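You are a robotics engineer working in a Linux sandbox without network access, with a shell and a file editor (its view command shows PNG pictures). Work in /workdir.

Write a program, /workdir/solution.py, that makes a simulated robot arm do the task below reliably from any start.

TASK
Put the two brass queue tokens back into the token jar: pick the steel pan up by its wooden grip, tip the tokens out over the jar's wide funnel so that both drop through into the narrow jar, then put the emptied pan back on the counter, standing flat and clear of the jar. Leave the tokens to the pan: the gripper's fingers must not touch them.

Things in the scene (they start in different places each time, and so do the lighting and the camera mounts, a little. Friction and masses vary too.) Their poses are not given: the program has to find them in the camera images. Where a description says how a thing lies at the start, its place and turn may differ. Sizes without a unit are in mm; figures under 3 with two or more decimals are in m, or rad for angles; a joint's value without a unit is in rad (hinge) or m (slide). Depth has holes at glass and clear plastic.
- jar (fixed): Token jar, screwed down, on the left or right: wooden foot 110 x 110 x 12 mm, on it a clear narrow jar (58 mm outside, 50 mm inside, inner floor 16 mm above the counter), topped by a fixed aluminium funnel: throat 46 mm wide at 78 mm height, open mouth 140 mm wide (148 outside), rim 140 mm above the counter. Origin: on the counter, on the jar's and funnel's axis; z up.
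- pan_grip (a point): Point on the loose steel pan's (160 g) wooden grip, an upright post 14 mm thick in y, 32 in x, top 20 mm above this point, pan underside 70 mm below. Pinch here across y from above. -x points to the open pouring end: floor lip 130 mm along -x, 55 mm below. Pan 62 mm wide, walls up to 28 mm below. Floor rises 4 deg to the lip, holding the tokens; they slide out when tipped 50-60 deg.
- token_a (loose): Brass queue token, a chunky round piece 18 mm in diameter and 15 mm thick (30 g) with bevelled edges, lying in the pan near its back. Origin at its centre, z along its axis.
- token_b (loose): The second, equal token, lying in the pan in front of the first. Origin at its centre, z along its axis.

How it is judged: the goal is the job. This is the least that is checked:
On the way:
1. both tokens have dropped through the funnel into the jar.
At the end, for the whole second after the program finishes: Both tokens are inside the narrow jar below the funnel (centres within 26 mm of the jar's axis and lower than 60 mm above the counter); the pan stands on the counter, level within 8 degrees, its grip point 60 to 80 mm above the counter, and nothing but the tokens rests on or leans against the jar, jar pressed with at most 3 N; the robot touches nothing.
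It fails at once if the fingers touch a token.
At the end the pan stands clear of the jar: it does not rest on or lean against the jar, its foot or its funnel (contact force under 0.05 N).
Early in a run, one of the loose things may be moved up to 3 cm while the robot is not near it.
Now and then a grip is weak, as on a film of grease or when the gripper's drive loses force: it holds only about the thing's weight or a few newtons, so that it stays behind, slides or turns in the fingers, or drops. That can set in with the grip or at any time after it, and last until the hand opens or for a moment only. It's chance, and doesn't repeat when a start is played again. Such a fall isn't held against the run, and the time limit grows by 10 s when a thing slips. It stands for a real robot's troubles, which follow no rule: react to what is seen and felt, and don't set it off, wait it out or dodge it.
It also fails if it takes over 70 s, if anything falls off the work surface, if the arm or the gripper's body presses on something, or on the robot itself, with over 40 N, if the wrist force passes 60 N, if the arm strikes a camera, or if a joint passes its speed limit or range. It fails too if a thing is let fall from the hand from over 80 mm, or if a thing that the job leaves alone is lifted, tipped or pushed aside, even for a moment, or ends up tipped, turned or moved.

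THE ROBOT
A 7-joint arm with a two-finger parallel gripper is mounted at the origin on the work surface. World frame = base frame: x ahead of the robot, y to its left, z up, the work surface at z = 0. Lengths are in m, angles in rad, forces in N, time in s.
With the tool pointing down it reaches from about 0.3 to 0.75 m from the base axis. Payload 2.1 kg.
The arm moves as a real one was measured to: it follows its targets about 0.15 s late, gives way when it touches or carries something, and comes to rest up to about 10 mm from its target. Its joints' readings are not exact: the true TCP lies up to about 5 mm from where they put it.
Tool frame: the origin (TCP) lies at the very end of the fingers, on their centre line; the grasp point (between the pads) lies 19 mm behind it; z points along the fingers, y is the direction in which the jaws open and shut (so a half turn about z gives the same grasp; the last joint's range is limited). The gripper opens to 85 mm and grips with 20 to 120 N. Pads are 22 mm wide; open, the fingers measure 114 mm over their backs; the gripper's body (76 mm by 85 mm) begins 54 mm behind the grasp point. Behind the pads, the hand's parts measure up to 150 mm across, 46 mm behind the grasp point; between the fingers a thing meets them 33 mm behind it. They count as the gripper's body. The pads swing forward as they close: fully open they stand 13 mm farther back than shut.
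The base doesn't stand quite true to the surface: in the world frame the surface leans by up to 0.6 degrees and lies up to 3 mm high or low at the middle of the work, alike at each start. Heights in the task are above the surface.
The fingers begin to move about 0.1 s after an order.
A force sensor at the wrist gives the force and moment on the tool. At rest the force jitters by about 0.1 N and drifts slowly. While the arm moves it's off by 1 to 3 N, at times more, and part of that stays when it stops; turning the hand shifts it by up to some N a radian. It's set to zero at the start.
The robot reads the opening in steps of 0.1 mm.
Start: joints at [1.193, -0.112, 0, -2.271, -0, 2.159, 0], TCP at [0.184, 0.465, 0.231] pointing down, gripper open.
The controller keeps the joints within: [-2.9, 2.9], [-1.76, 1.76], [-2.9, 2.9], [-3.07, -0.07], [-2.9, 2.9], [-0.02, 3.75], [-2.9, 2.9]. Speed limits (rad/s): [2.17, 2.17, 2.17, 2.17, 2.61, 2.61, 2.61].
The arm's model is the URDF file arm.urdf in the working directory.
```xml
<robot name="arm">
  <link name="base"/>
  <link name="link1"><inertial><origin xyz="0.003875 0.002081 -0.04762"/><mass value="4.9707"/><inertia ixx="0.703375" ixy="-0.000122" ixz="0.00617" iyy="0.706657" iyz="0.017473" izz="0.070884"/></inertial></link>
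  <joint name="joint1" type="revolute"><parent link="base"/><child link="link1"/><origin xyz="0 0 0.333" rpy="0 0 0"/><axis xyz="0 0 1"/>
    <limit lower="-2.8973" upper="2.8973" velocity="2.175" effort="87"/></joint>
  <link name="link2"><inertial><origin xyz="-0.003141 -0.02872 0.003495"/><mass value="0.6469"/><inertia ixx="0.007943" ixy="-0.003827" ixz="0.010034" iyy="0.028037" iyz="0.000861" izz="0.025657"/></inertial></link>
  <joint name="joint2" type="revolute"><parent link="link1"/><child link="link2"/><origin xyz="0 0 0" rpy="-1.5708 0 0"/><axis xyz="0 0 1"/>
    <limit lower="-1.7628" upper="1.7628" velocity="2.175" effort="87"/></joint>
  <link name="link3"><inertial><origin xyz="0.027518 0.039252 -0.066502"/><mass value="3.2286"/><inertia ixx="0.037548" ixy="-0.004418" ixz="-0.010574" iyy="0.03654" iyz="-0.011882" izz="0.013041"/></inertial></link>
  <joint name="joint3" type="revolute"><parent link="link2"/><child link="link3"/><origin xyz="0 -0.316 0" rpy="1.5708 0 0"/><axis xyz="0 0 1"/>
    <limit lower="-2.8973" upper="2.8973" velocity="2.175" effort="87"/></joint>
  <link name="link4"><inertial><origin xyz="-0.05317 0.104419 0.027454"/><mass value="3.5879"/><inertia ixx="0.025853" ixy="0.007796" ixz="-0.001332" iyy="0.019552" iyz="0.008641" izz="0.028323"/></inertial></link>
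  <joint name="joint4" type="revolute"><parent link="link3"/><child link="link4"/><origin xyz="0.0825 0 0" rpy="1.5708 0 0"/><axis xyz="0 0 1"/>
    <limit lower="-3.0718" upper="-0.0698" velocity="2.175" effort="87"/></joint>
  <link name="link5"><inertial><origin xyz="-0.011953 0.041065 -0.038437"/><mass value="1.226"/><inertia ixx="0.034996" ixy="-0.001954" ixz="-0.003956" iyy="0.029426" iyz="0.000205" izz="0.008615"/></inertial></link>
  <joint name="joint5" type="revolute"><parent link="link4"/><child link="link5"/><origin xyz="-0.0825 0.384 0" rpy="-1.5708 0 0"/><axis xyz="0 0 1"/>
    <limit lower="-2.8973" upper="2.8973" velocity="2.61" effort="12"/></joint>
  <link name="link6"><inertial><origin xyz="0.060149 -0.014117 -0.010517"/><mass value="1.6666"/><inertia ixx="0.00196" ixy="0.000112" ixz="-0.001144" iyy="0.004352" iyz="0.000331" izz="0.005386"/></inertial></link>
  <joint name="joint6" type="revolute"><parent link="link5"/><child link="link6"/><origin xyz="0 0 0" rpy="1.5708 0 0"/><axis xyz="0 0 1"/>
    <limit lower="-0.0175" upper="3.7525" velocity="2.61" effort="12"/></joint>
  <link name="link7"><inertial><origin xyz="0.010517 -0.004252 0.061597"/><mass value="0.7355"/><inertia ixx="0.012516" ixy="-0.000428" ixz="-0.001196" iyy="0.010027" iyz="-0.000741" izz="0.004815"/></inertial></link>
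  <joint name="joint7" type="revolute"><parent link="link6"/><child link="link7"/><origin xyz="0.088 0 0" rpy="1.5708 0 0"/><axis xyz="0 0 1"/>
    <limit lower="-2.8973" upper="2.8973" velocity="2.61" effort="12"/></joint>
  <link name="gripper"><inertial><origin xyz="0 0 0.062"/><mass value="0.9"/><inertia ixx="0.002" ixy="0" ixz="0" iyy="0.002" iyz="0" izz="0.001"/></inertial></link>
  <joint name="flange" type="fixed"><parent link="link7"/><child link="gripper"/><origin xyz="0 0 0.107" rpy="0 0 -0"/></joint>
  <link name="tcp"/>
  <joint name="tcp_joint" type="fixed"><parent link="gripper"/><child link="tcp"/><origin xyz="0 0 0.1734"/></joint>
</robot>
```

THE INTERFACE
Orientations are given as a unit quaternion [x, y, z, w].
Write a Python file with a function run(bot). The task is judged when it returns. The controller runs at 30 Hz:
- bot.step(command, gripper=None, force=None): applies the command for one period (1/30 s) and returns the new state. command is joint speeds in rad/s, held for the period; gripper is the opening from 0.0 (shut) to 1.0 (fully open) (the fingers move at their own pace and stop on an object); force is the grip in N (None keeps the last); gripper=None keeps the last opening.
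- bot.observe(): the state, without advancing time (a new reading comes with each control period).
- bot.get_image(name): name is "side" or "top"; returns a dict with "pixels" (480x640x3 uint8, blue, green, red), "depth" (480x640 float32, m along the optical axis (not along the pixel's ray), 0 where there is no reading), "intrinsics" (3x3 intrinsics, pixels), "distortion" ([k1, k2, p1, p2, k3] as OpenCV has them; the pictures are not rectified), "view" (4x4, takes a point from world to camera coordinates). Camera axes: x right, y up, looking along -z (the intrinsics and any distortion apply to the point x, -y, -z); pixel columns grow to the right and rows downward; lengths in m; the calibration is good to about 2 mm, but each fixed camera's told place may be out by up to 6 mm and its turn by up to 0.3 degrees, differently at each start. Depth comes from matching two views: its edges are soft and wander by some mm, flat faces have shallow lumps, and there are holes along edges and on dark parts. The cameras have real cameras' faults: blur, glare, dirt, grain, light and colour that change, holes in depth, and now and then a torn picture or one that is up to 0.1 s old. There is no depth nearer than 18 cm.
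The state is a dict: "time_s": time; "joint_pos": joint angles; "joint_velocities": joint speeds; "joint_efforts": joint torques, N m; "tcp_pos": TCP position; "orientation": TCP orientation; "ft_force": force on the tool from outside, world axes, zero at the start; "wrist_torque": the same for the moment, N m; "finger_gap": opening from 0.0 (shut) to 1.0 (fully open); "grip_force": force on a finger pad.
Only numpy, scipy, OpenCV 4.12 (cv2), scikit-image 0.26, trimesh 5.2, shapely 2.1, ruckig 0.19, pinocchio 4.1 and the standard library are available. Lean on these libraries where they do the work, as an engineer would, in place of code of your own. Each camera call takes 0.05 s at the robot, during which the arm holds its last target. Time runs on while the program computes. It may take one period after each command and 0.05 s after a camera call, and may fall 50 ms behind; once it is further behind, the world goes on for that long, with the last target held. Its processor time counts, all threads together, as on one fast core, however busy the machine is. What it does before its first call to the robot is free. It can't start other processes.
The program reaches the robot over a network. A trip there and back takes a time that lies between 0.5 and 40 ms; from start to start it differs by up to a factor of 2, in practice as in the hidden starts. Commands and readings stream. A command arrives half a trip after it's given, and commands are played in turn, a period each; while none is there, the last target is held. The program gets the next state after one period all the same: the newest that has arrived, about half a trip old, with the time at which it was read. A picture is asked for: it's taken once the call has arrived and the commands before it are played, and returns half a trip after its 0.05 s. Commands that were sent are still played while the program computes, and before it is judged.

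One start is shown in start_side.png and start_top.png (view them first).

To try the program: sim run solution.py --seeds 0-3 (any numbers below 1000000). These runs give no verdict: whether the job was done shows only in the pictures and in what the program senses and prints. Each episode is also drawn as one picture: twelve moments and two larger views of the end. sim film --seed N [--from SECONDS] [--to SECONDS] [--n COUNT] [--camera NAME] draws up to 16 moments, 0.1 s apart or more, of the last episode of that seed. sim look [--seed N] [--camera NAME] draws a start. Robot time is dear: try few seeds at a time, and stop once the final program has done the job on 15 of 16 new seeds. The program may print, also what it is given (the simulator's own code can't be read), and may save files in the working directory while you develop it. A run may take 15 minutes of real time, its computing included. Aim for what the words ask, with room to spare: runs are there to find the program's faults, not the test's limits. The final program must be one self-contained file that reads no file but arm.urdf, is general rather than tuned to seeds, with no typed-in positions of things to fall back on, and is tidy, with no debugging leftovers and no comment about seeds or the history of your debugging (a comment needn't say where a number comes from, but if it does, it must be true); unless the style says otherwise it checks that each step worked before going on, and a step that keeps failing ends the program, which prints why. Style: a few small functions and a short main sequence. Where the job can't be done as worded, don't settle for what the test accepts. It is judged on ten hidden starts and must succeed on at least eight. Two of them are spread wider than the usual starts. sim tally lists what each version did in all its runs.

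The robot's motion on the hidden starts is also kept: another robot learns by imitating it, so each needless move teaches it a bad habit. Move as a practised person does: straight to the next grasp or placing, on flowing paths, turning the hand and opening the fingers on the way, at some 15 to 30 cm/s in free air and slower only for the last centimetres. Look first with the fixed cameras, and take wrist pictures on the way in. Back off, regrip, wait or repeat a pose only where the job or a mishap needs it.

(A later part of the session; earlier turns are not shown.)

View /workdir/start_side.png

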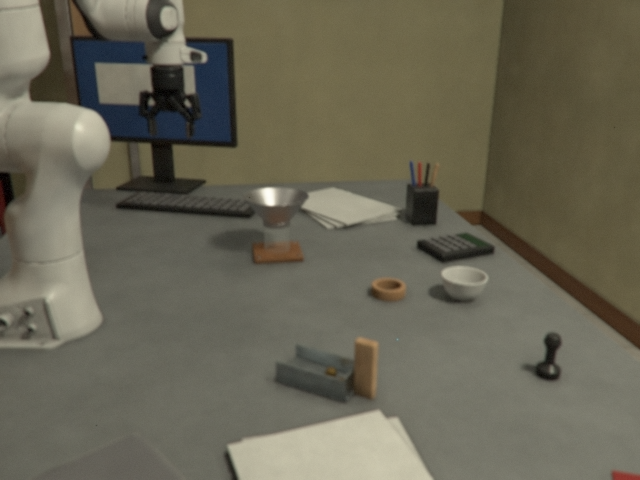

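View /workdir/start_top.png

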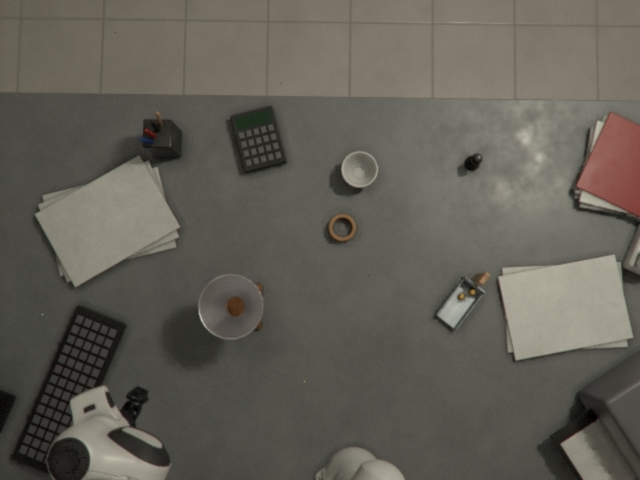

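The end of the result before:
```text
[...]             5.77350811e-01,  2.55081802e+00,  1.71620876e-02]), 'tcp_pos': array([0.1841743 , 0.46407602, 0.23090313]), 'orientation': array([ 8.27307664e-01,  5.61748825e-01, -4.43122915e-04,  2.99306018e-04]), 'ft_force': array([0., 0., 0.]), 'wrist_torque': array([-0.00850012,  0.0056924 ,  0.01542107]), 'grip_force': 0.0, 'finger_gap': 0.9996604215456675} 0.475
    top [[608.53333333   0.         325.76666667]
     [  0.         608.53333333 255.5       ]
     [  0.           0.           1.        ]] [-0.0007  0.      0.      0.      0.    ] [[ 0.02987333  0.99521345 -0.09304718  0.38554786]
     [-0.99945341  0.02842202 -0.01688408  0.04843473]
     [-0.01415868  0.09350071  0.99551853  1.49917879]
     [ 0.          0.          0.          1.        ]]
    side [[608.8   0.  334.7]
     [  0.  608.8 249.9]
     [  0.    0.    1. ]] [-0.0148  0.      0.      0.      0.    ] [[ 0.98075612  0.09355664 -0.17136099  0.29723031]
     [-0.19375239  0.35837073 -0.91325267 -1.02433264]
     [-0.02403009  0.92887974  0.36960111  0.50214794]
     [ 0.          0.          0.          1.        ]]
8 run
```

```bash
cd /workdir; i=0; for n in 4548038 4231007 4726310 4309235 4223037 4276989 4585986 4197936; do mv data/cap_$n.pkl data/s$i.pkl; i=$((i+1)); done
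cat > viz.py <<'E'
import pickle,cv2,numpy as np
D=[pickle.load(open(f'data/s{i}.pkl','rb')) for i in range(8)]
for n in('top','side'):
    ims=[d[n][0]['pixels'] for d in D]
    cv2.imwrite(f'all_{n}.png',np.vstack([np.hstack(ims[i:i+3]) if i<6 else np.hstack(ims[i:]+[ims[0]*0]) for i in(0,3,6)]))
E
python3 viz.py; ls pics
```

View /workdir/all_top.png

View /workdir/all_side.png

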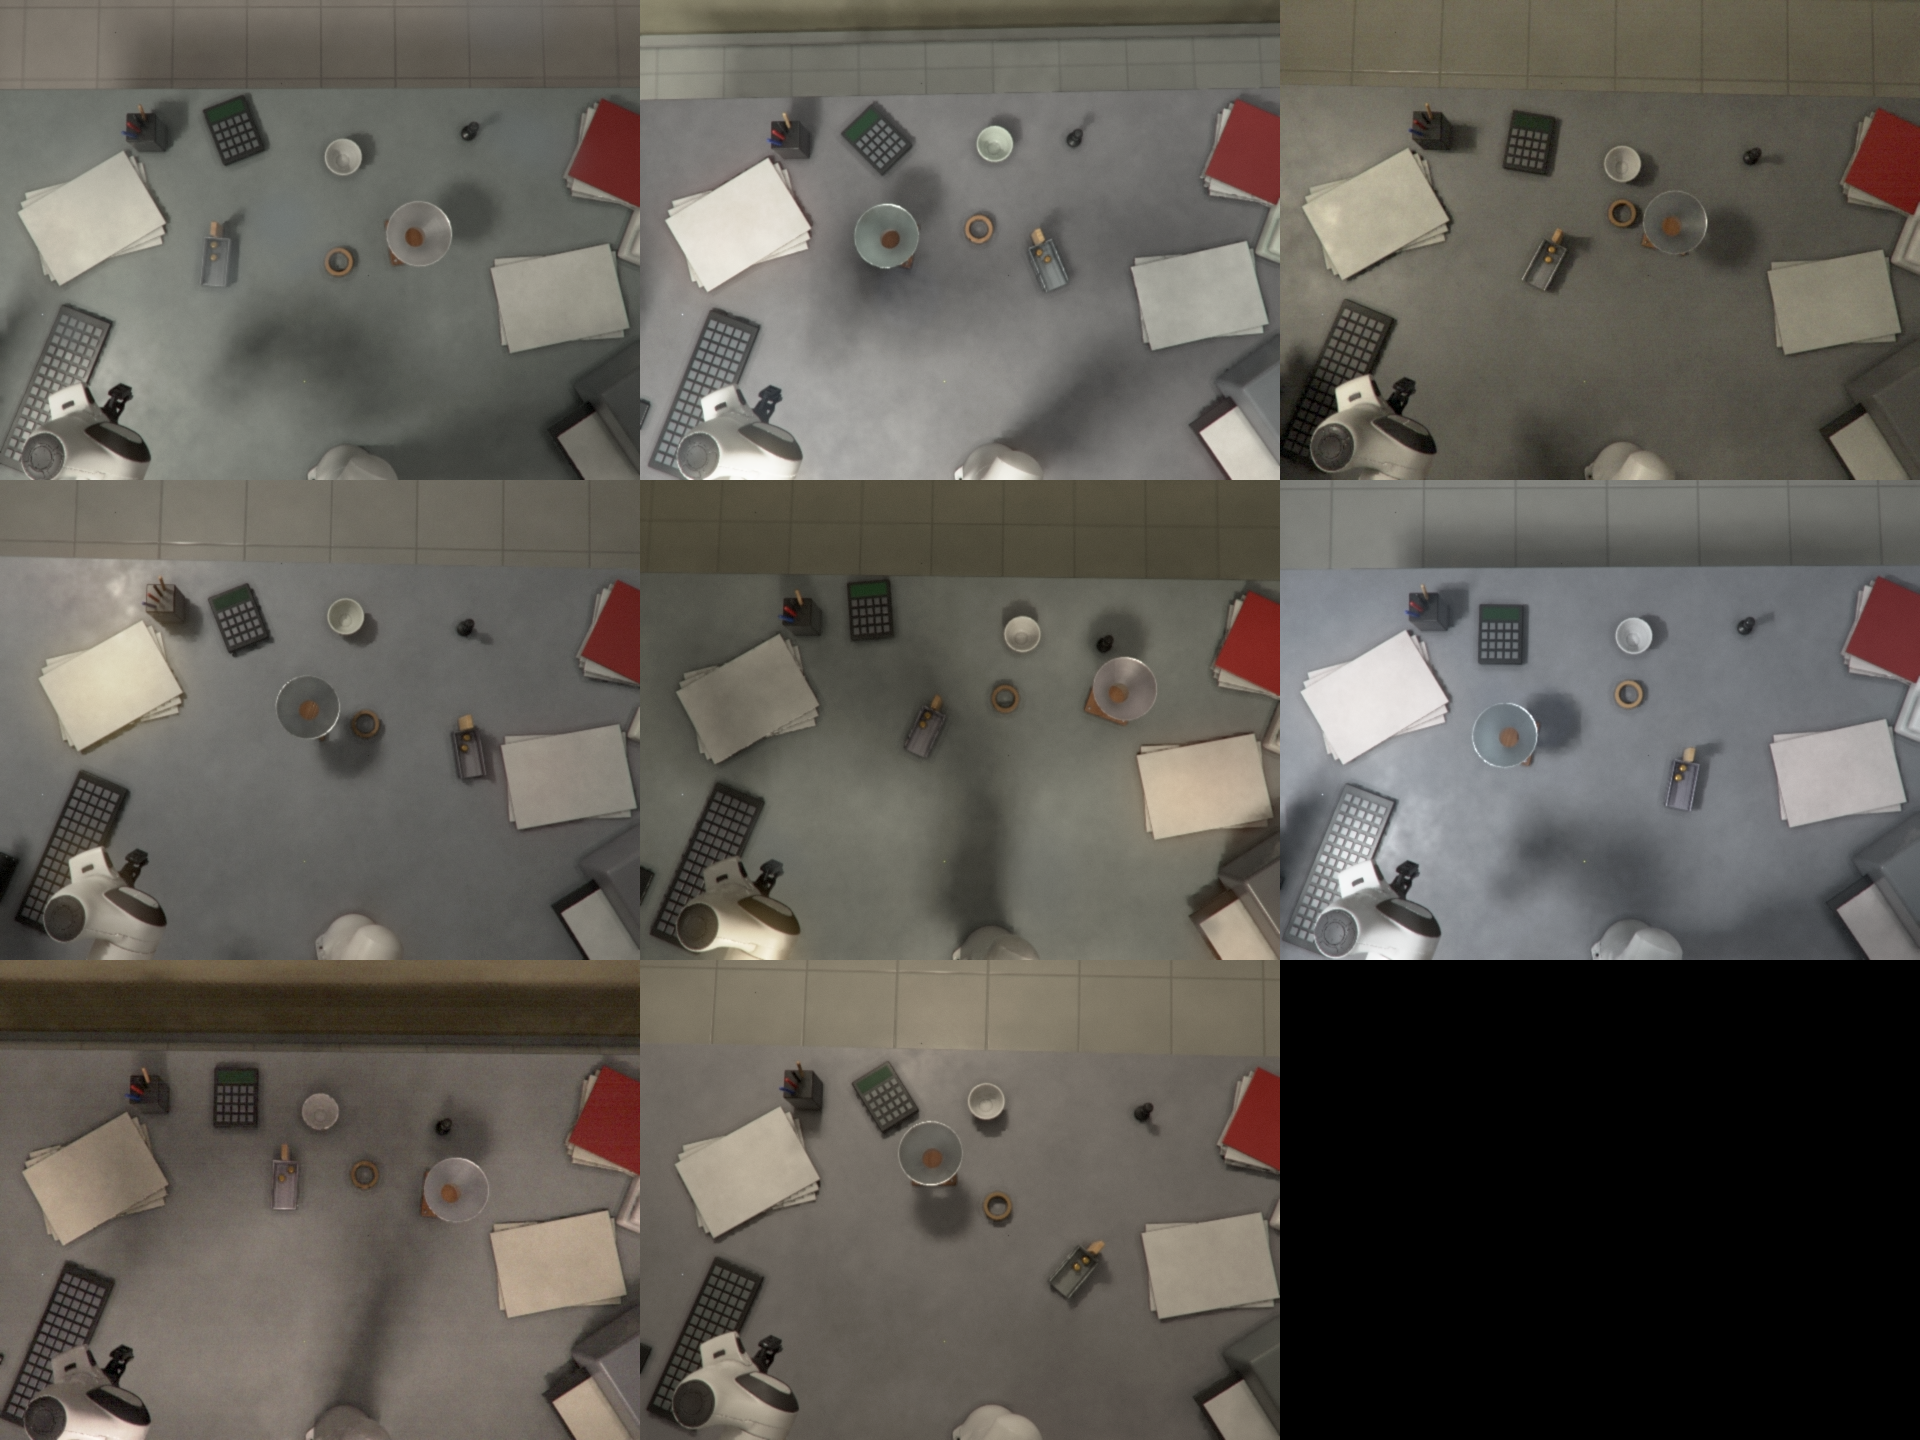

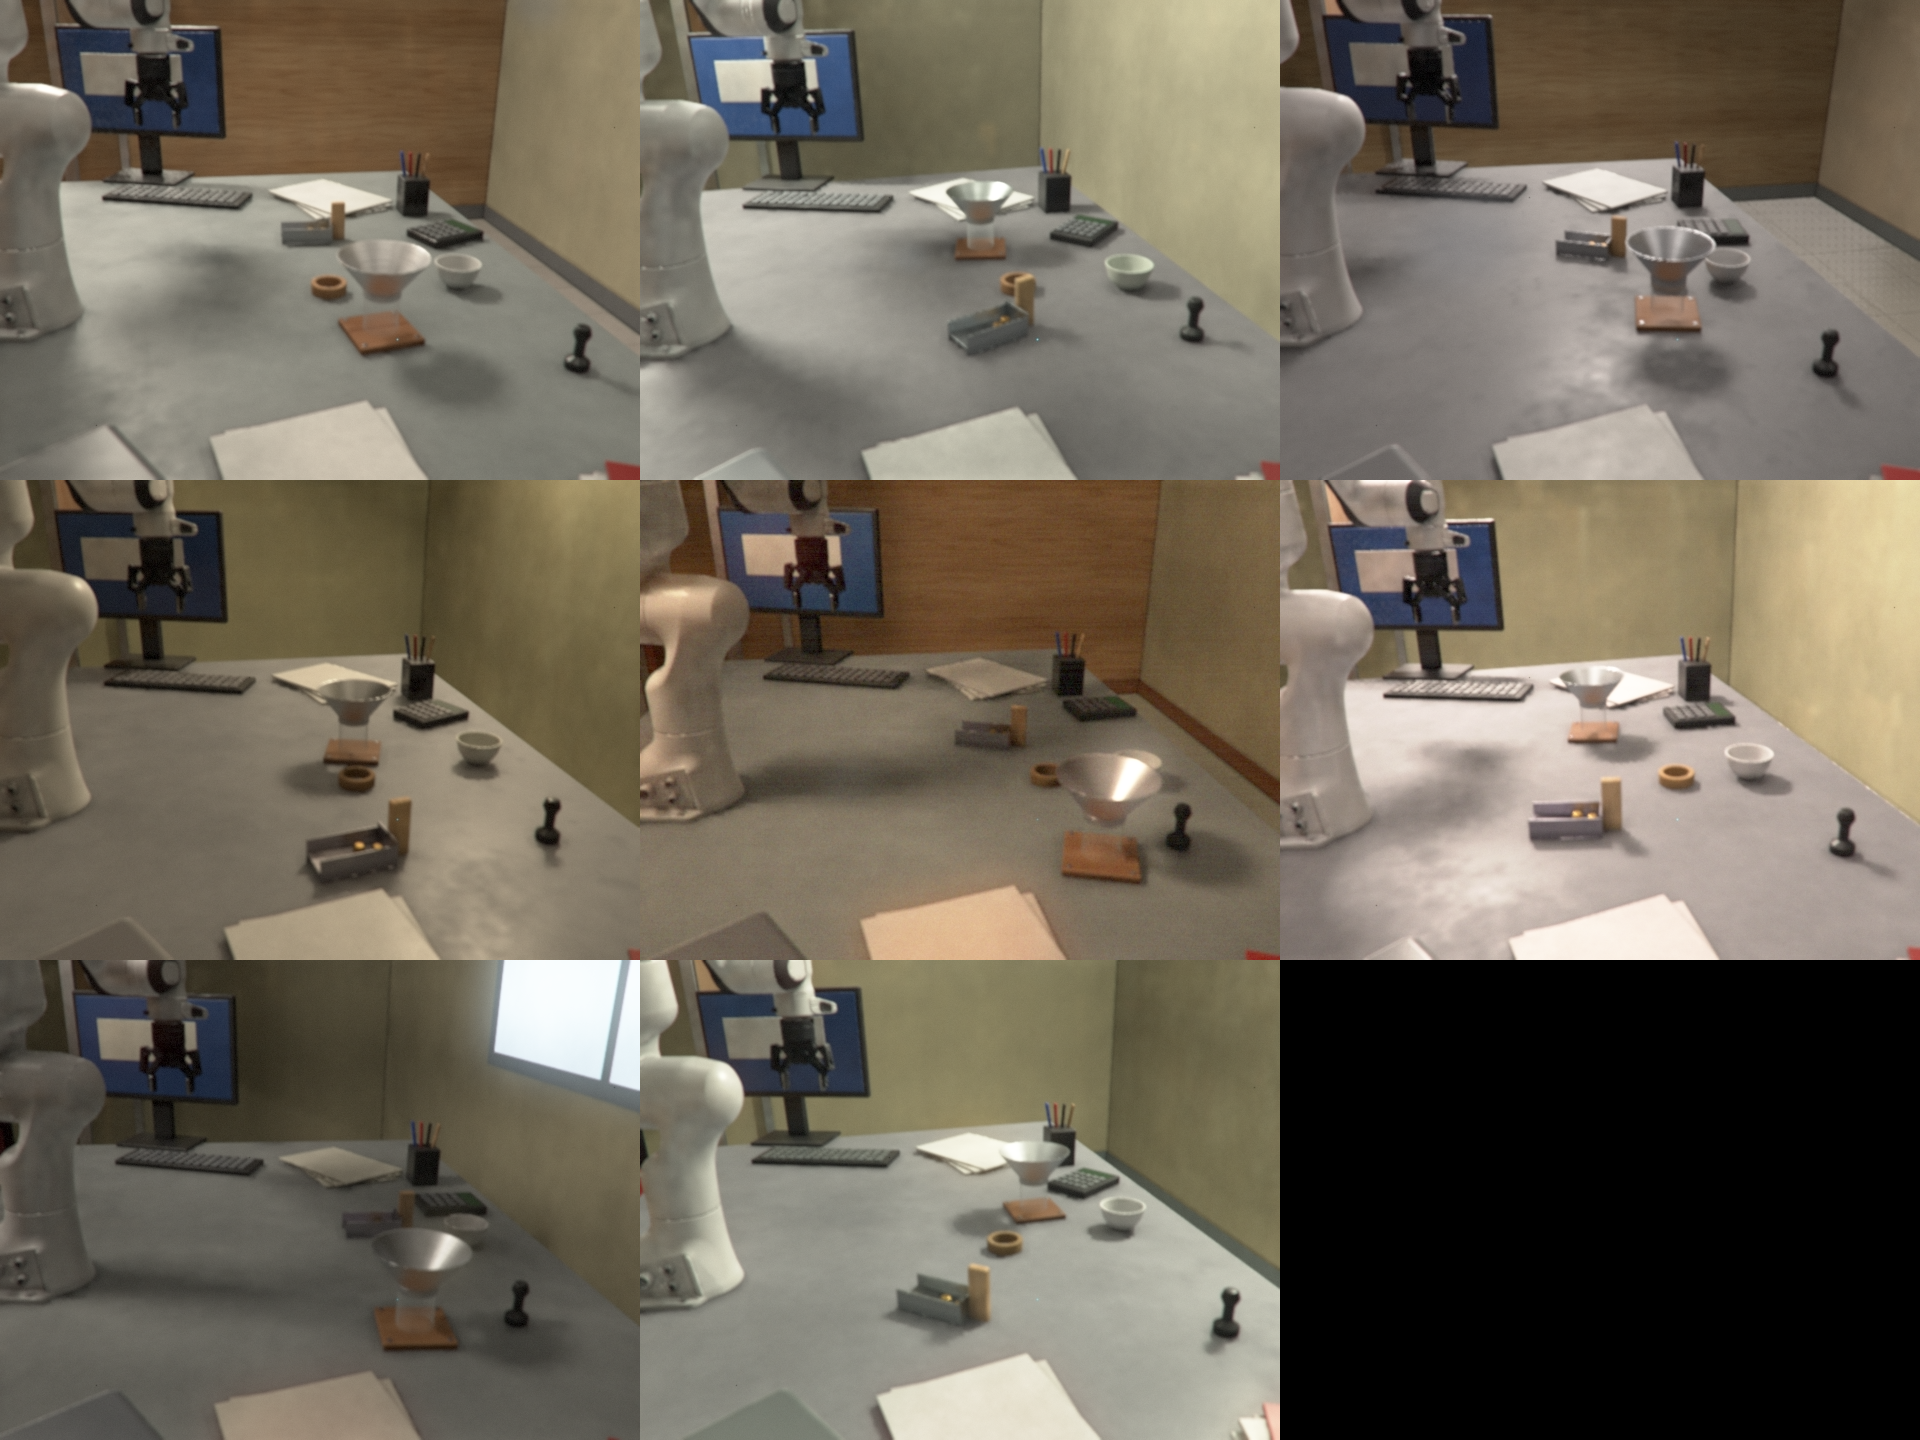

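```bash
cd /workdir; cat > viz2.py <<'E'
import pickle,cv2,numpy as np
D=[pickle.load(open(f'data/s{i}.pkl','rb')) for i in range(8)]
def cloud(im):
    K=im['intrinsics'];u,v=np.meshgrid(np.arange(640),np.arange(480))
    n=cv2.undistortPoints(np.stack([u,v],-1).reshape(-1,1,2).astype(np.float32),K,im['distortion']).reshape(480,640,2)
    d=im['depth'];P=np.stack([n[...,0]*d,-n[...,1]*d,-d],-1);T=np.linalg.inv(im['view'])
    return P@T[:3,:3].T+T[:3,3]
pans={'top':[(215,255),(408,260),(267,260),(467,270),(287,247),(403,300),(285,220),(435,310)],
'side':[(313,225),(352,315),(313,240),(360,360),(350,250),(295,330),(380,255),(305,335)]}
jars={'top':[(418,233),(247,236),(395,222),(308,227),(485,208),(225,255),(456,229),(290,193)],
'side':[(383,295),(340,220),(390,280),(355,240),(468,335),(312,225),(420,330),(393,220)]}
if __name__=='__main__':
  for nm,C,h in(('pan',pans,45),('jar',jars,64)):
    rows=[]
    for n in('top','side'):
        a=[];b=[]
        hh=h if n=='top' else 64
        for d,(u,v) in zip(D,C[n]):
            im=d[n][0];z=cloud(im)[...,2]
            c=cv2.applyColorMap(np.clip((z+.01)/(.11 if nm=='pan' else .16)*255,0,255).astype(np.uint8),cv2.COLORMAP_TURBO);c[im['depth']==0]=0
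            f=lambda x:cv2.resize(x[v-hh:v+hh,u-hh:u+hh],(250,250),interpolation=cv2.INTER_NEAREST)
            a.append(f(im['pixels']));b.append(f(c))
        rows+=[np.hstack(a),np.hstack(b)]
    cv2.imwrite(nm+'.png',np.vstack(rows))
  o=[]
  for n in ('top','side'):
    im=D[0][n][0];z=cloud(im)[...,2]
    c=cv2.applyColorMap(np.clip((z+.02)/.04*255,0,255).astype(np.uint8),cv2.COLORMAP_TURBO);c[im['depth']==0]=0;o.append(c)
  cv2.imwrite('z.png',np.hstack(o))
E
python3 viz2.py
```

View /workdir/pan.png

View /workdir/jar.png

View /workdir/z.png

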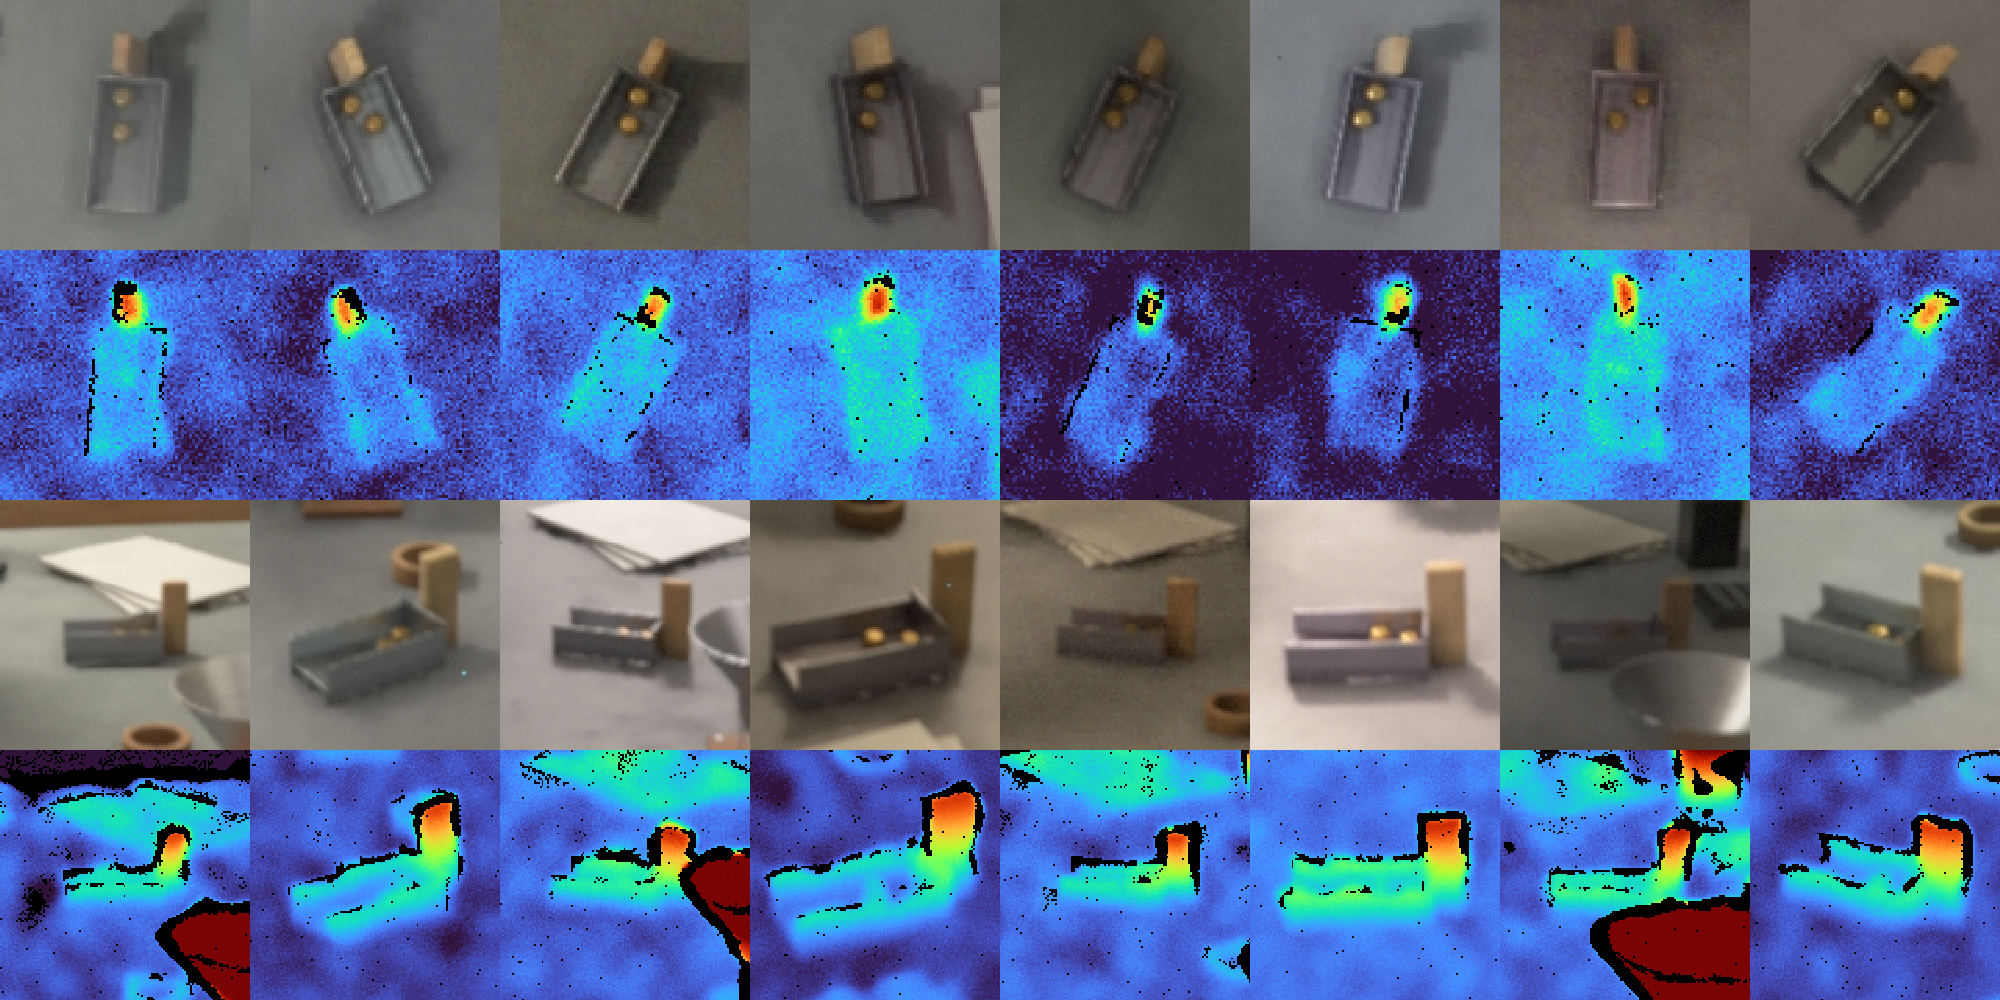

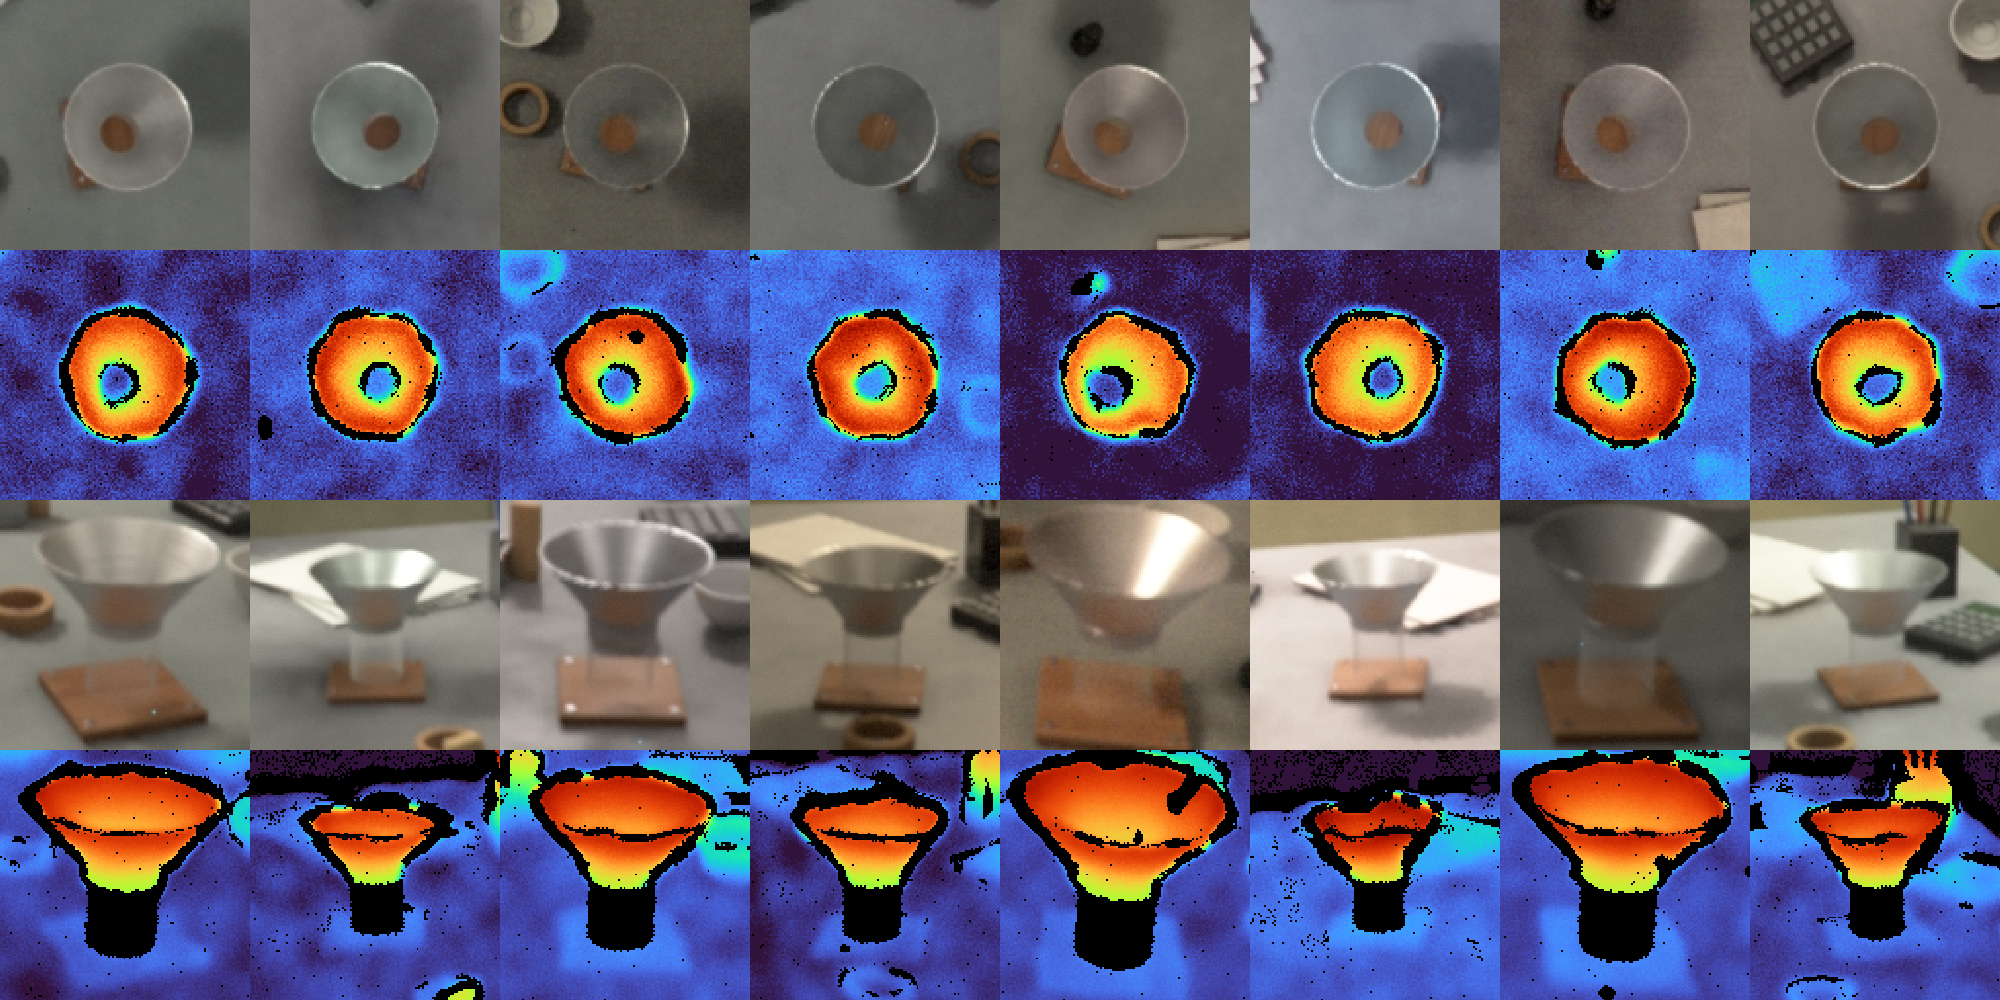

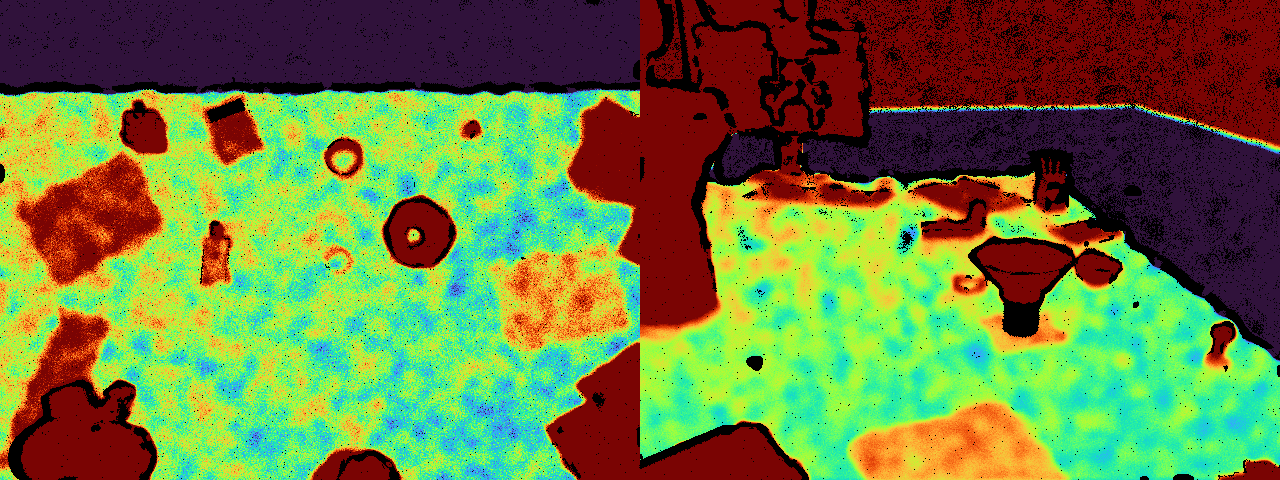

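```bash
cd /workdir; cat > t1.py <<'E'
from viz2 import *
for d in D:
  o=[]
  for n in('top','side'):
   for im in d[n][:2]:
    P=cloud(im)[::3,::3].reshape(-1,3);P=P[(P[:,0]>.2)&(P[:,0]<.75)&(abs(P[:,1])<.45)&(abs(P[:,2])<.04)]
    A=np.c_[P[:,0]-.5,P[:,1],np.ones(len(P))];k=np.ones(len(P),bool)
    for t in(.015,.01,.008,.008,.008):
        c=np.linalg.lstsq(A[k],P[k,2],rcond=None)[0];k=abs(A@c-P[:,2])<t
    o+=list(c*1000)
  print(np.round(o,1), np.std((d['top'][0]['depth']-d['top'][1]['depth'])[(d['top'][0]['depth']*d['top'][1]['depth'])>0][100000:150000]))
E
python3 t1.py
cat > t2.py <<'E'
import pinocchio as pin,numpy as np
from scipy.spatial.transform import Rotation as Ro
m=pin.buildModelFromUrdf('arm.urdf');d=m.createData();f=m.getFrameId('tcp')
q0=np.array([1.193,-0.112,0,-2.271,0,2.159,0])
lo,hi=m.lowerPositionLimit,m.upperPositionLimit
def ik(q,p,R,n=6):
  for i in range(n):
    J=pin.computeFrameJacobian(m,d,q,f,pin.LOCAL_WORLD_ALIGNED);pin.framesForwardKinematics(m,d,q);T=d.oMf[f]
    e=np.r_[p-T.translation,pin.log3(R@T.rotation.T)]
    q=q+J.T@np.linalg.solve(J@J.T+1e-4*np.eye(6),e)
  return q,np.linalg.norm(e)
def tool(x):
  R=Ro.from_euler('ZY',[x[3],-x[4]]).as_matrix();return x[:3]+R@[0,0,-.019],R@np.diag([1,-1,-1])
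np.set_printoptions(precision=2,suppress=True,linewidth=200)
for jar in([.42,.15],[.5,.2],[.62,.2],[.62,.35]):
 for h in(0,30,60,90):
  q=q0.copy();a=np.array([.184,.465,.25,1.193,0]);b=np.array([.55,-.2,.07,0,0])
  for s in np.linspace(0,1,30):q,_=ik(q,*tool(a+s*(b-a)))
  yaw=np.arctan2(jar[1],jar[0])-np.radians(h)
  def pp(t):
    R=Ro.from_euler('ZY',[yaw,-t]).as_matrix();return np.r_[np.r_[jar,.155]+.015*np.array([np.cos(yaw),np.sin(yaw),0])-R@[-.13,0,-.055],yaw,t]
  Q=[q];c=pp(.3)
  for s in np.linspace(0,1,30):q,e=ik(q,*tool(b+s*(c-b)));Q.append(q)
  q1=q
  for t in np.linspace(.3,1.2,20):q,e=ik(q,*tool(pp(t)));Q.append(q)
  Q=np.array(Q);print(jar,h,q1,q,'travel %.2f margin %.2f e %.3f'%(np.linalg.norm(np.diff(Q,axis=0),axis=1).sum(),np.minimum(Q-lo,hi-Q).min(),e))
E
python3 t2.py
```

```text
[ 1.6  4.8 -1.8  2.2  5.1 -1.6 -1.2  6.9 -1.1 -1.   5.5 -1.6] 0.0056702793
[ 2.1  7.   0.2  3.9  7.1  0.5  0.8  2.2 -1.7  0.5  3.1 -1.5] 0.005927009
[7.2 3.6 3.8 9.2 4.9 3.5 8.9 4.  2.3 9.  4.  2.6] 0.005955392
[ 3.7 -1.4  9.3  1.6 -1.3  8.5  5.7 -1.  -3.9  5.4 -3.4 -4.1] 0.0058554043
[  4.5   3.  -10.1   4.3   1.7 -10.    3.1   5.    2.9   3.3   5.6   2.7] 0.0062308665
[  2.2   1.1 -10.2   2.8   2.4 -10.5   5.5   5.9   7.5   4.8   5.    7.2] 0.005985589
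[ 6.3 -1.9 10.1  5.1 -3.2 10.3  5.9  1.6  2.9  7.7  2.1  3.1] 0.0058580893
[ 8.1  2.5 -2.2  7.4  2.7 -2.4  1.3  1.9  0.2  3.5  2.4  0.1] 0.0058434657
[0.42, 0.15] 0 [ 0.86 -0.08 -0.52 -2.34 -0.07  2.57  0.05] [-0.33 -0.3   0.6  -3.12 -0.17  4.1   0.22] travel 4.35 margin -0.35 e 0.000
[0.42, 0.15] 30 [ 0.88 -0.11 -0.61 -2.35 -0.32  2.51  0.68] [ 0.59 -0.58 -0.03 -2.89 -1.88  2.41  2.28] travel 4.47 margin 0.18 e 0.000
[0.42, 0.15] 60 [ 0.87 -0.19 -0.65 -2.38 -0.51  2.35  1.27] [ 0.88 -0.28 -0.04 -2.64 -1.33  1.84  2.32] travel 4.25 margin 0.44 e 0.000
[0.42, 0.15] 90 [ 0.82 -0.29 -0.59 -2.43 -0.56  2.15  1.79] [ 0.99  0.05 -0.15 -2.25 -0.96  1.48  2.41] travel 4.47 margin 0.48 e 0.000
[0.5, 0.2] 0 [ 0.88  0.22 -0.52 -2.    0.17  2.49 -0.12] [-1.   -0.05  1.37 -2.84 -0.05  4.04  0.07] travel 5.84 margin -0.28 e 0.000
[0.5, 0.2] 30 [ 1.01  0.22 -0.72 -2.03  0.02  2.46  0.45] [ 1.11 -0.31 -0.55 -2.63 -2.    2.31  2.29] travel 4.57 margin 0.45 e 0.000
[0.5, 0.2] 60 [ 1.16  0.17 -0.91 -2.08 -0.15  2.36  1.03] [ 1.45 -0.05 -0.69 -2.38 -1.41  1.9   2.28] travel 4.18 margin 0.61 e 0.000
[0.5, 0.2] 90 [ 1.24  0.04 -0.98 -2.15 -0.32  2.19  1.63] [ 1.52  0.37 -0.8  -1.98 -0.85  1.66  2.23] travel 4.05 margin 0.67 e 0.000
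[0.62, 0.2] 0 [ 0.7   0.59 -0.49 -1.48  0.35  2.29 -0.19] [-0.62  0.42  1.07 -2.46  0.3   3.95 -0.53] travel 4.94 margin -0.20 e 0.000
[0.62, 0.2] 30 [ 0.8   0.61 -0.68 -1.51  0.31  2.27  0.31] [ 1.82  0.96 -1.48 -2.43  0.07  3.43  1.02] travel 3.78 margin 0.33 e 0.000
[0.62, 0.2] 60 [ 0.93  0.61 -0.87 -1.6   0.26  2.2   0.8 ] [ 1.84  1.06 -1.49 -2.12 -0.23  2.64  1.58] travel 3.60 margin 0.71 e 0.000
[0.62, 0.2] 90 [ 1.08  0.6  -1.05 -1.7   0.24  2.07  1.28] [ 1.52  1.07 -1.27 -1.57 -0.21  1.87  1.74] travel 3.42 margin 0.70 e 0.000
[0.62, 0.35] 0 [ 0.75  0.82 -0.39 -1.06  0.34  2.13 -0.14] [-0.09  0.44  0.72 -2.26  0.26  3.85 -0.45] travel 5.01 margin -0.10 e 0.000
[0.62, 0.35] 30 [ 0.82  0.82 -0.56 -1.11  0.31  2.11  0.35] [ 1.84  0.98 -1.37 -2.22  0.1   3.37  0.98] travel 4.34 margin 0.39 e 0.000
[0.62, 0.35] 60 [ 0.92  0.79 -0.73 -1.24  0.28  2.06  0.83] [ 1.83  1.05 -1.38 -1.89 -0.27  2.57  1.58] travel 3.97 margin 0.71 e 0.000
[0.62, 0.35] 90 [ 1.05  0.74 -0.88 -1.38  0.27  1.95  1.3 ] [ 1.47  1.13 -1.15 -1.22 -0.22  1.75  1.72] travel 3.62 margin 0.63 e 0.000
```

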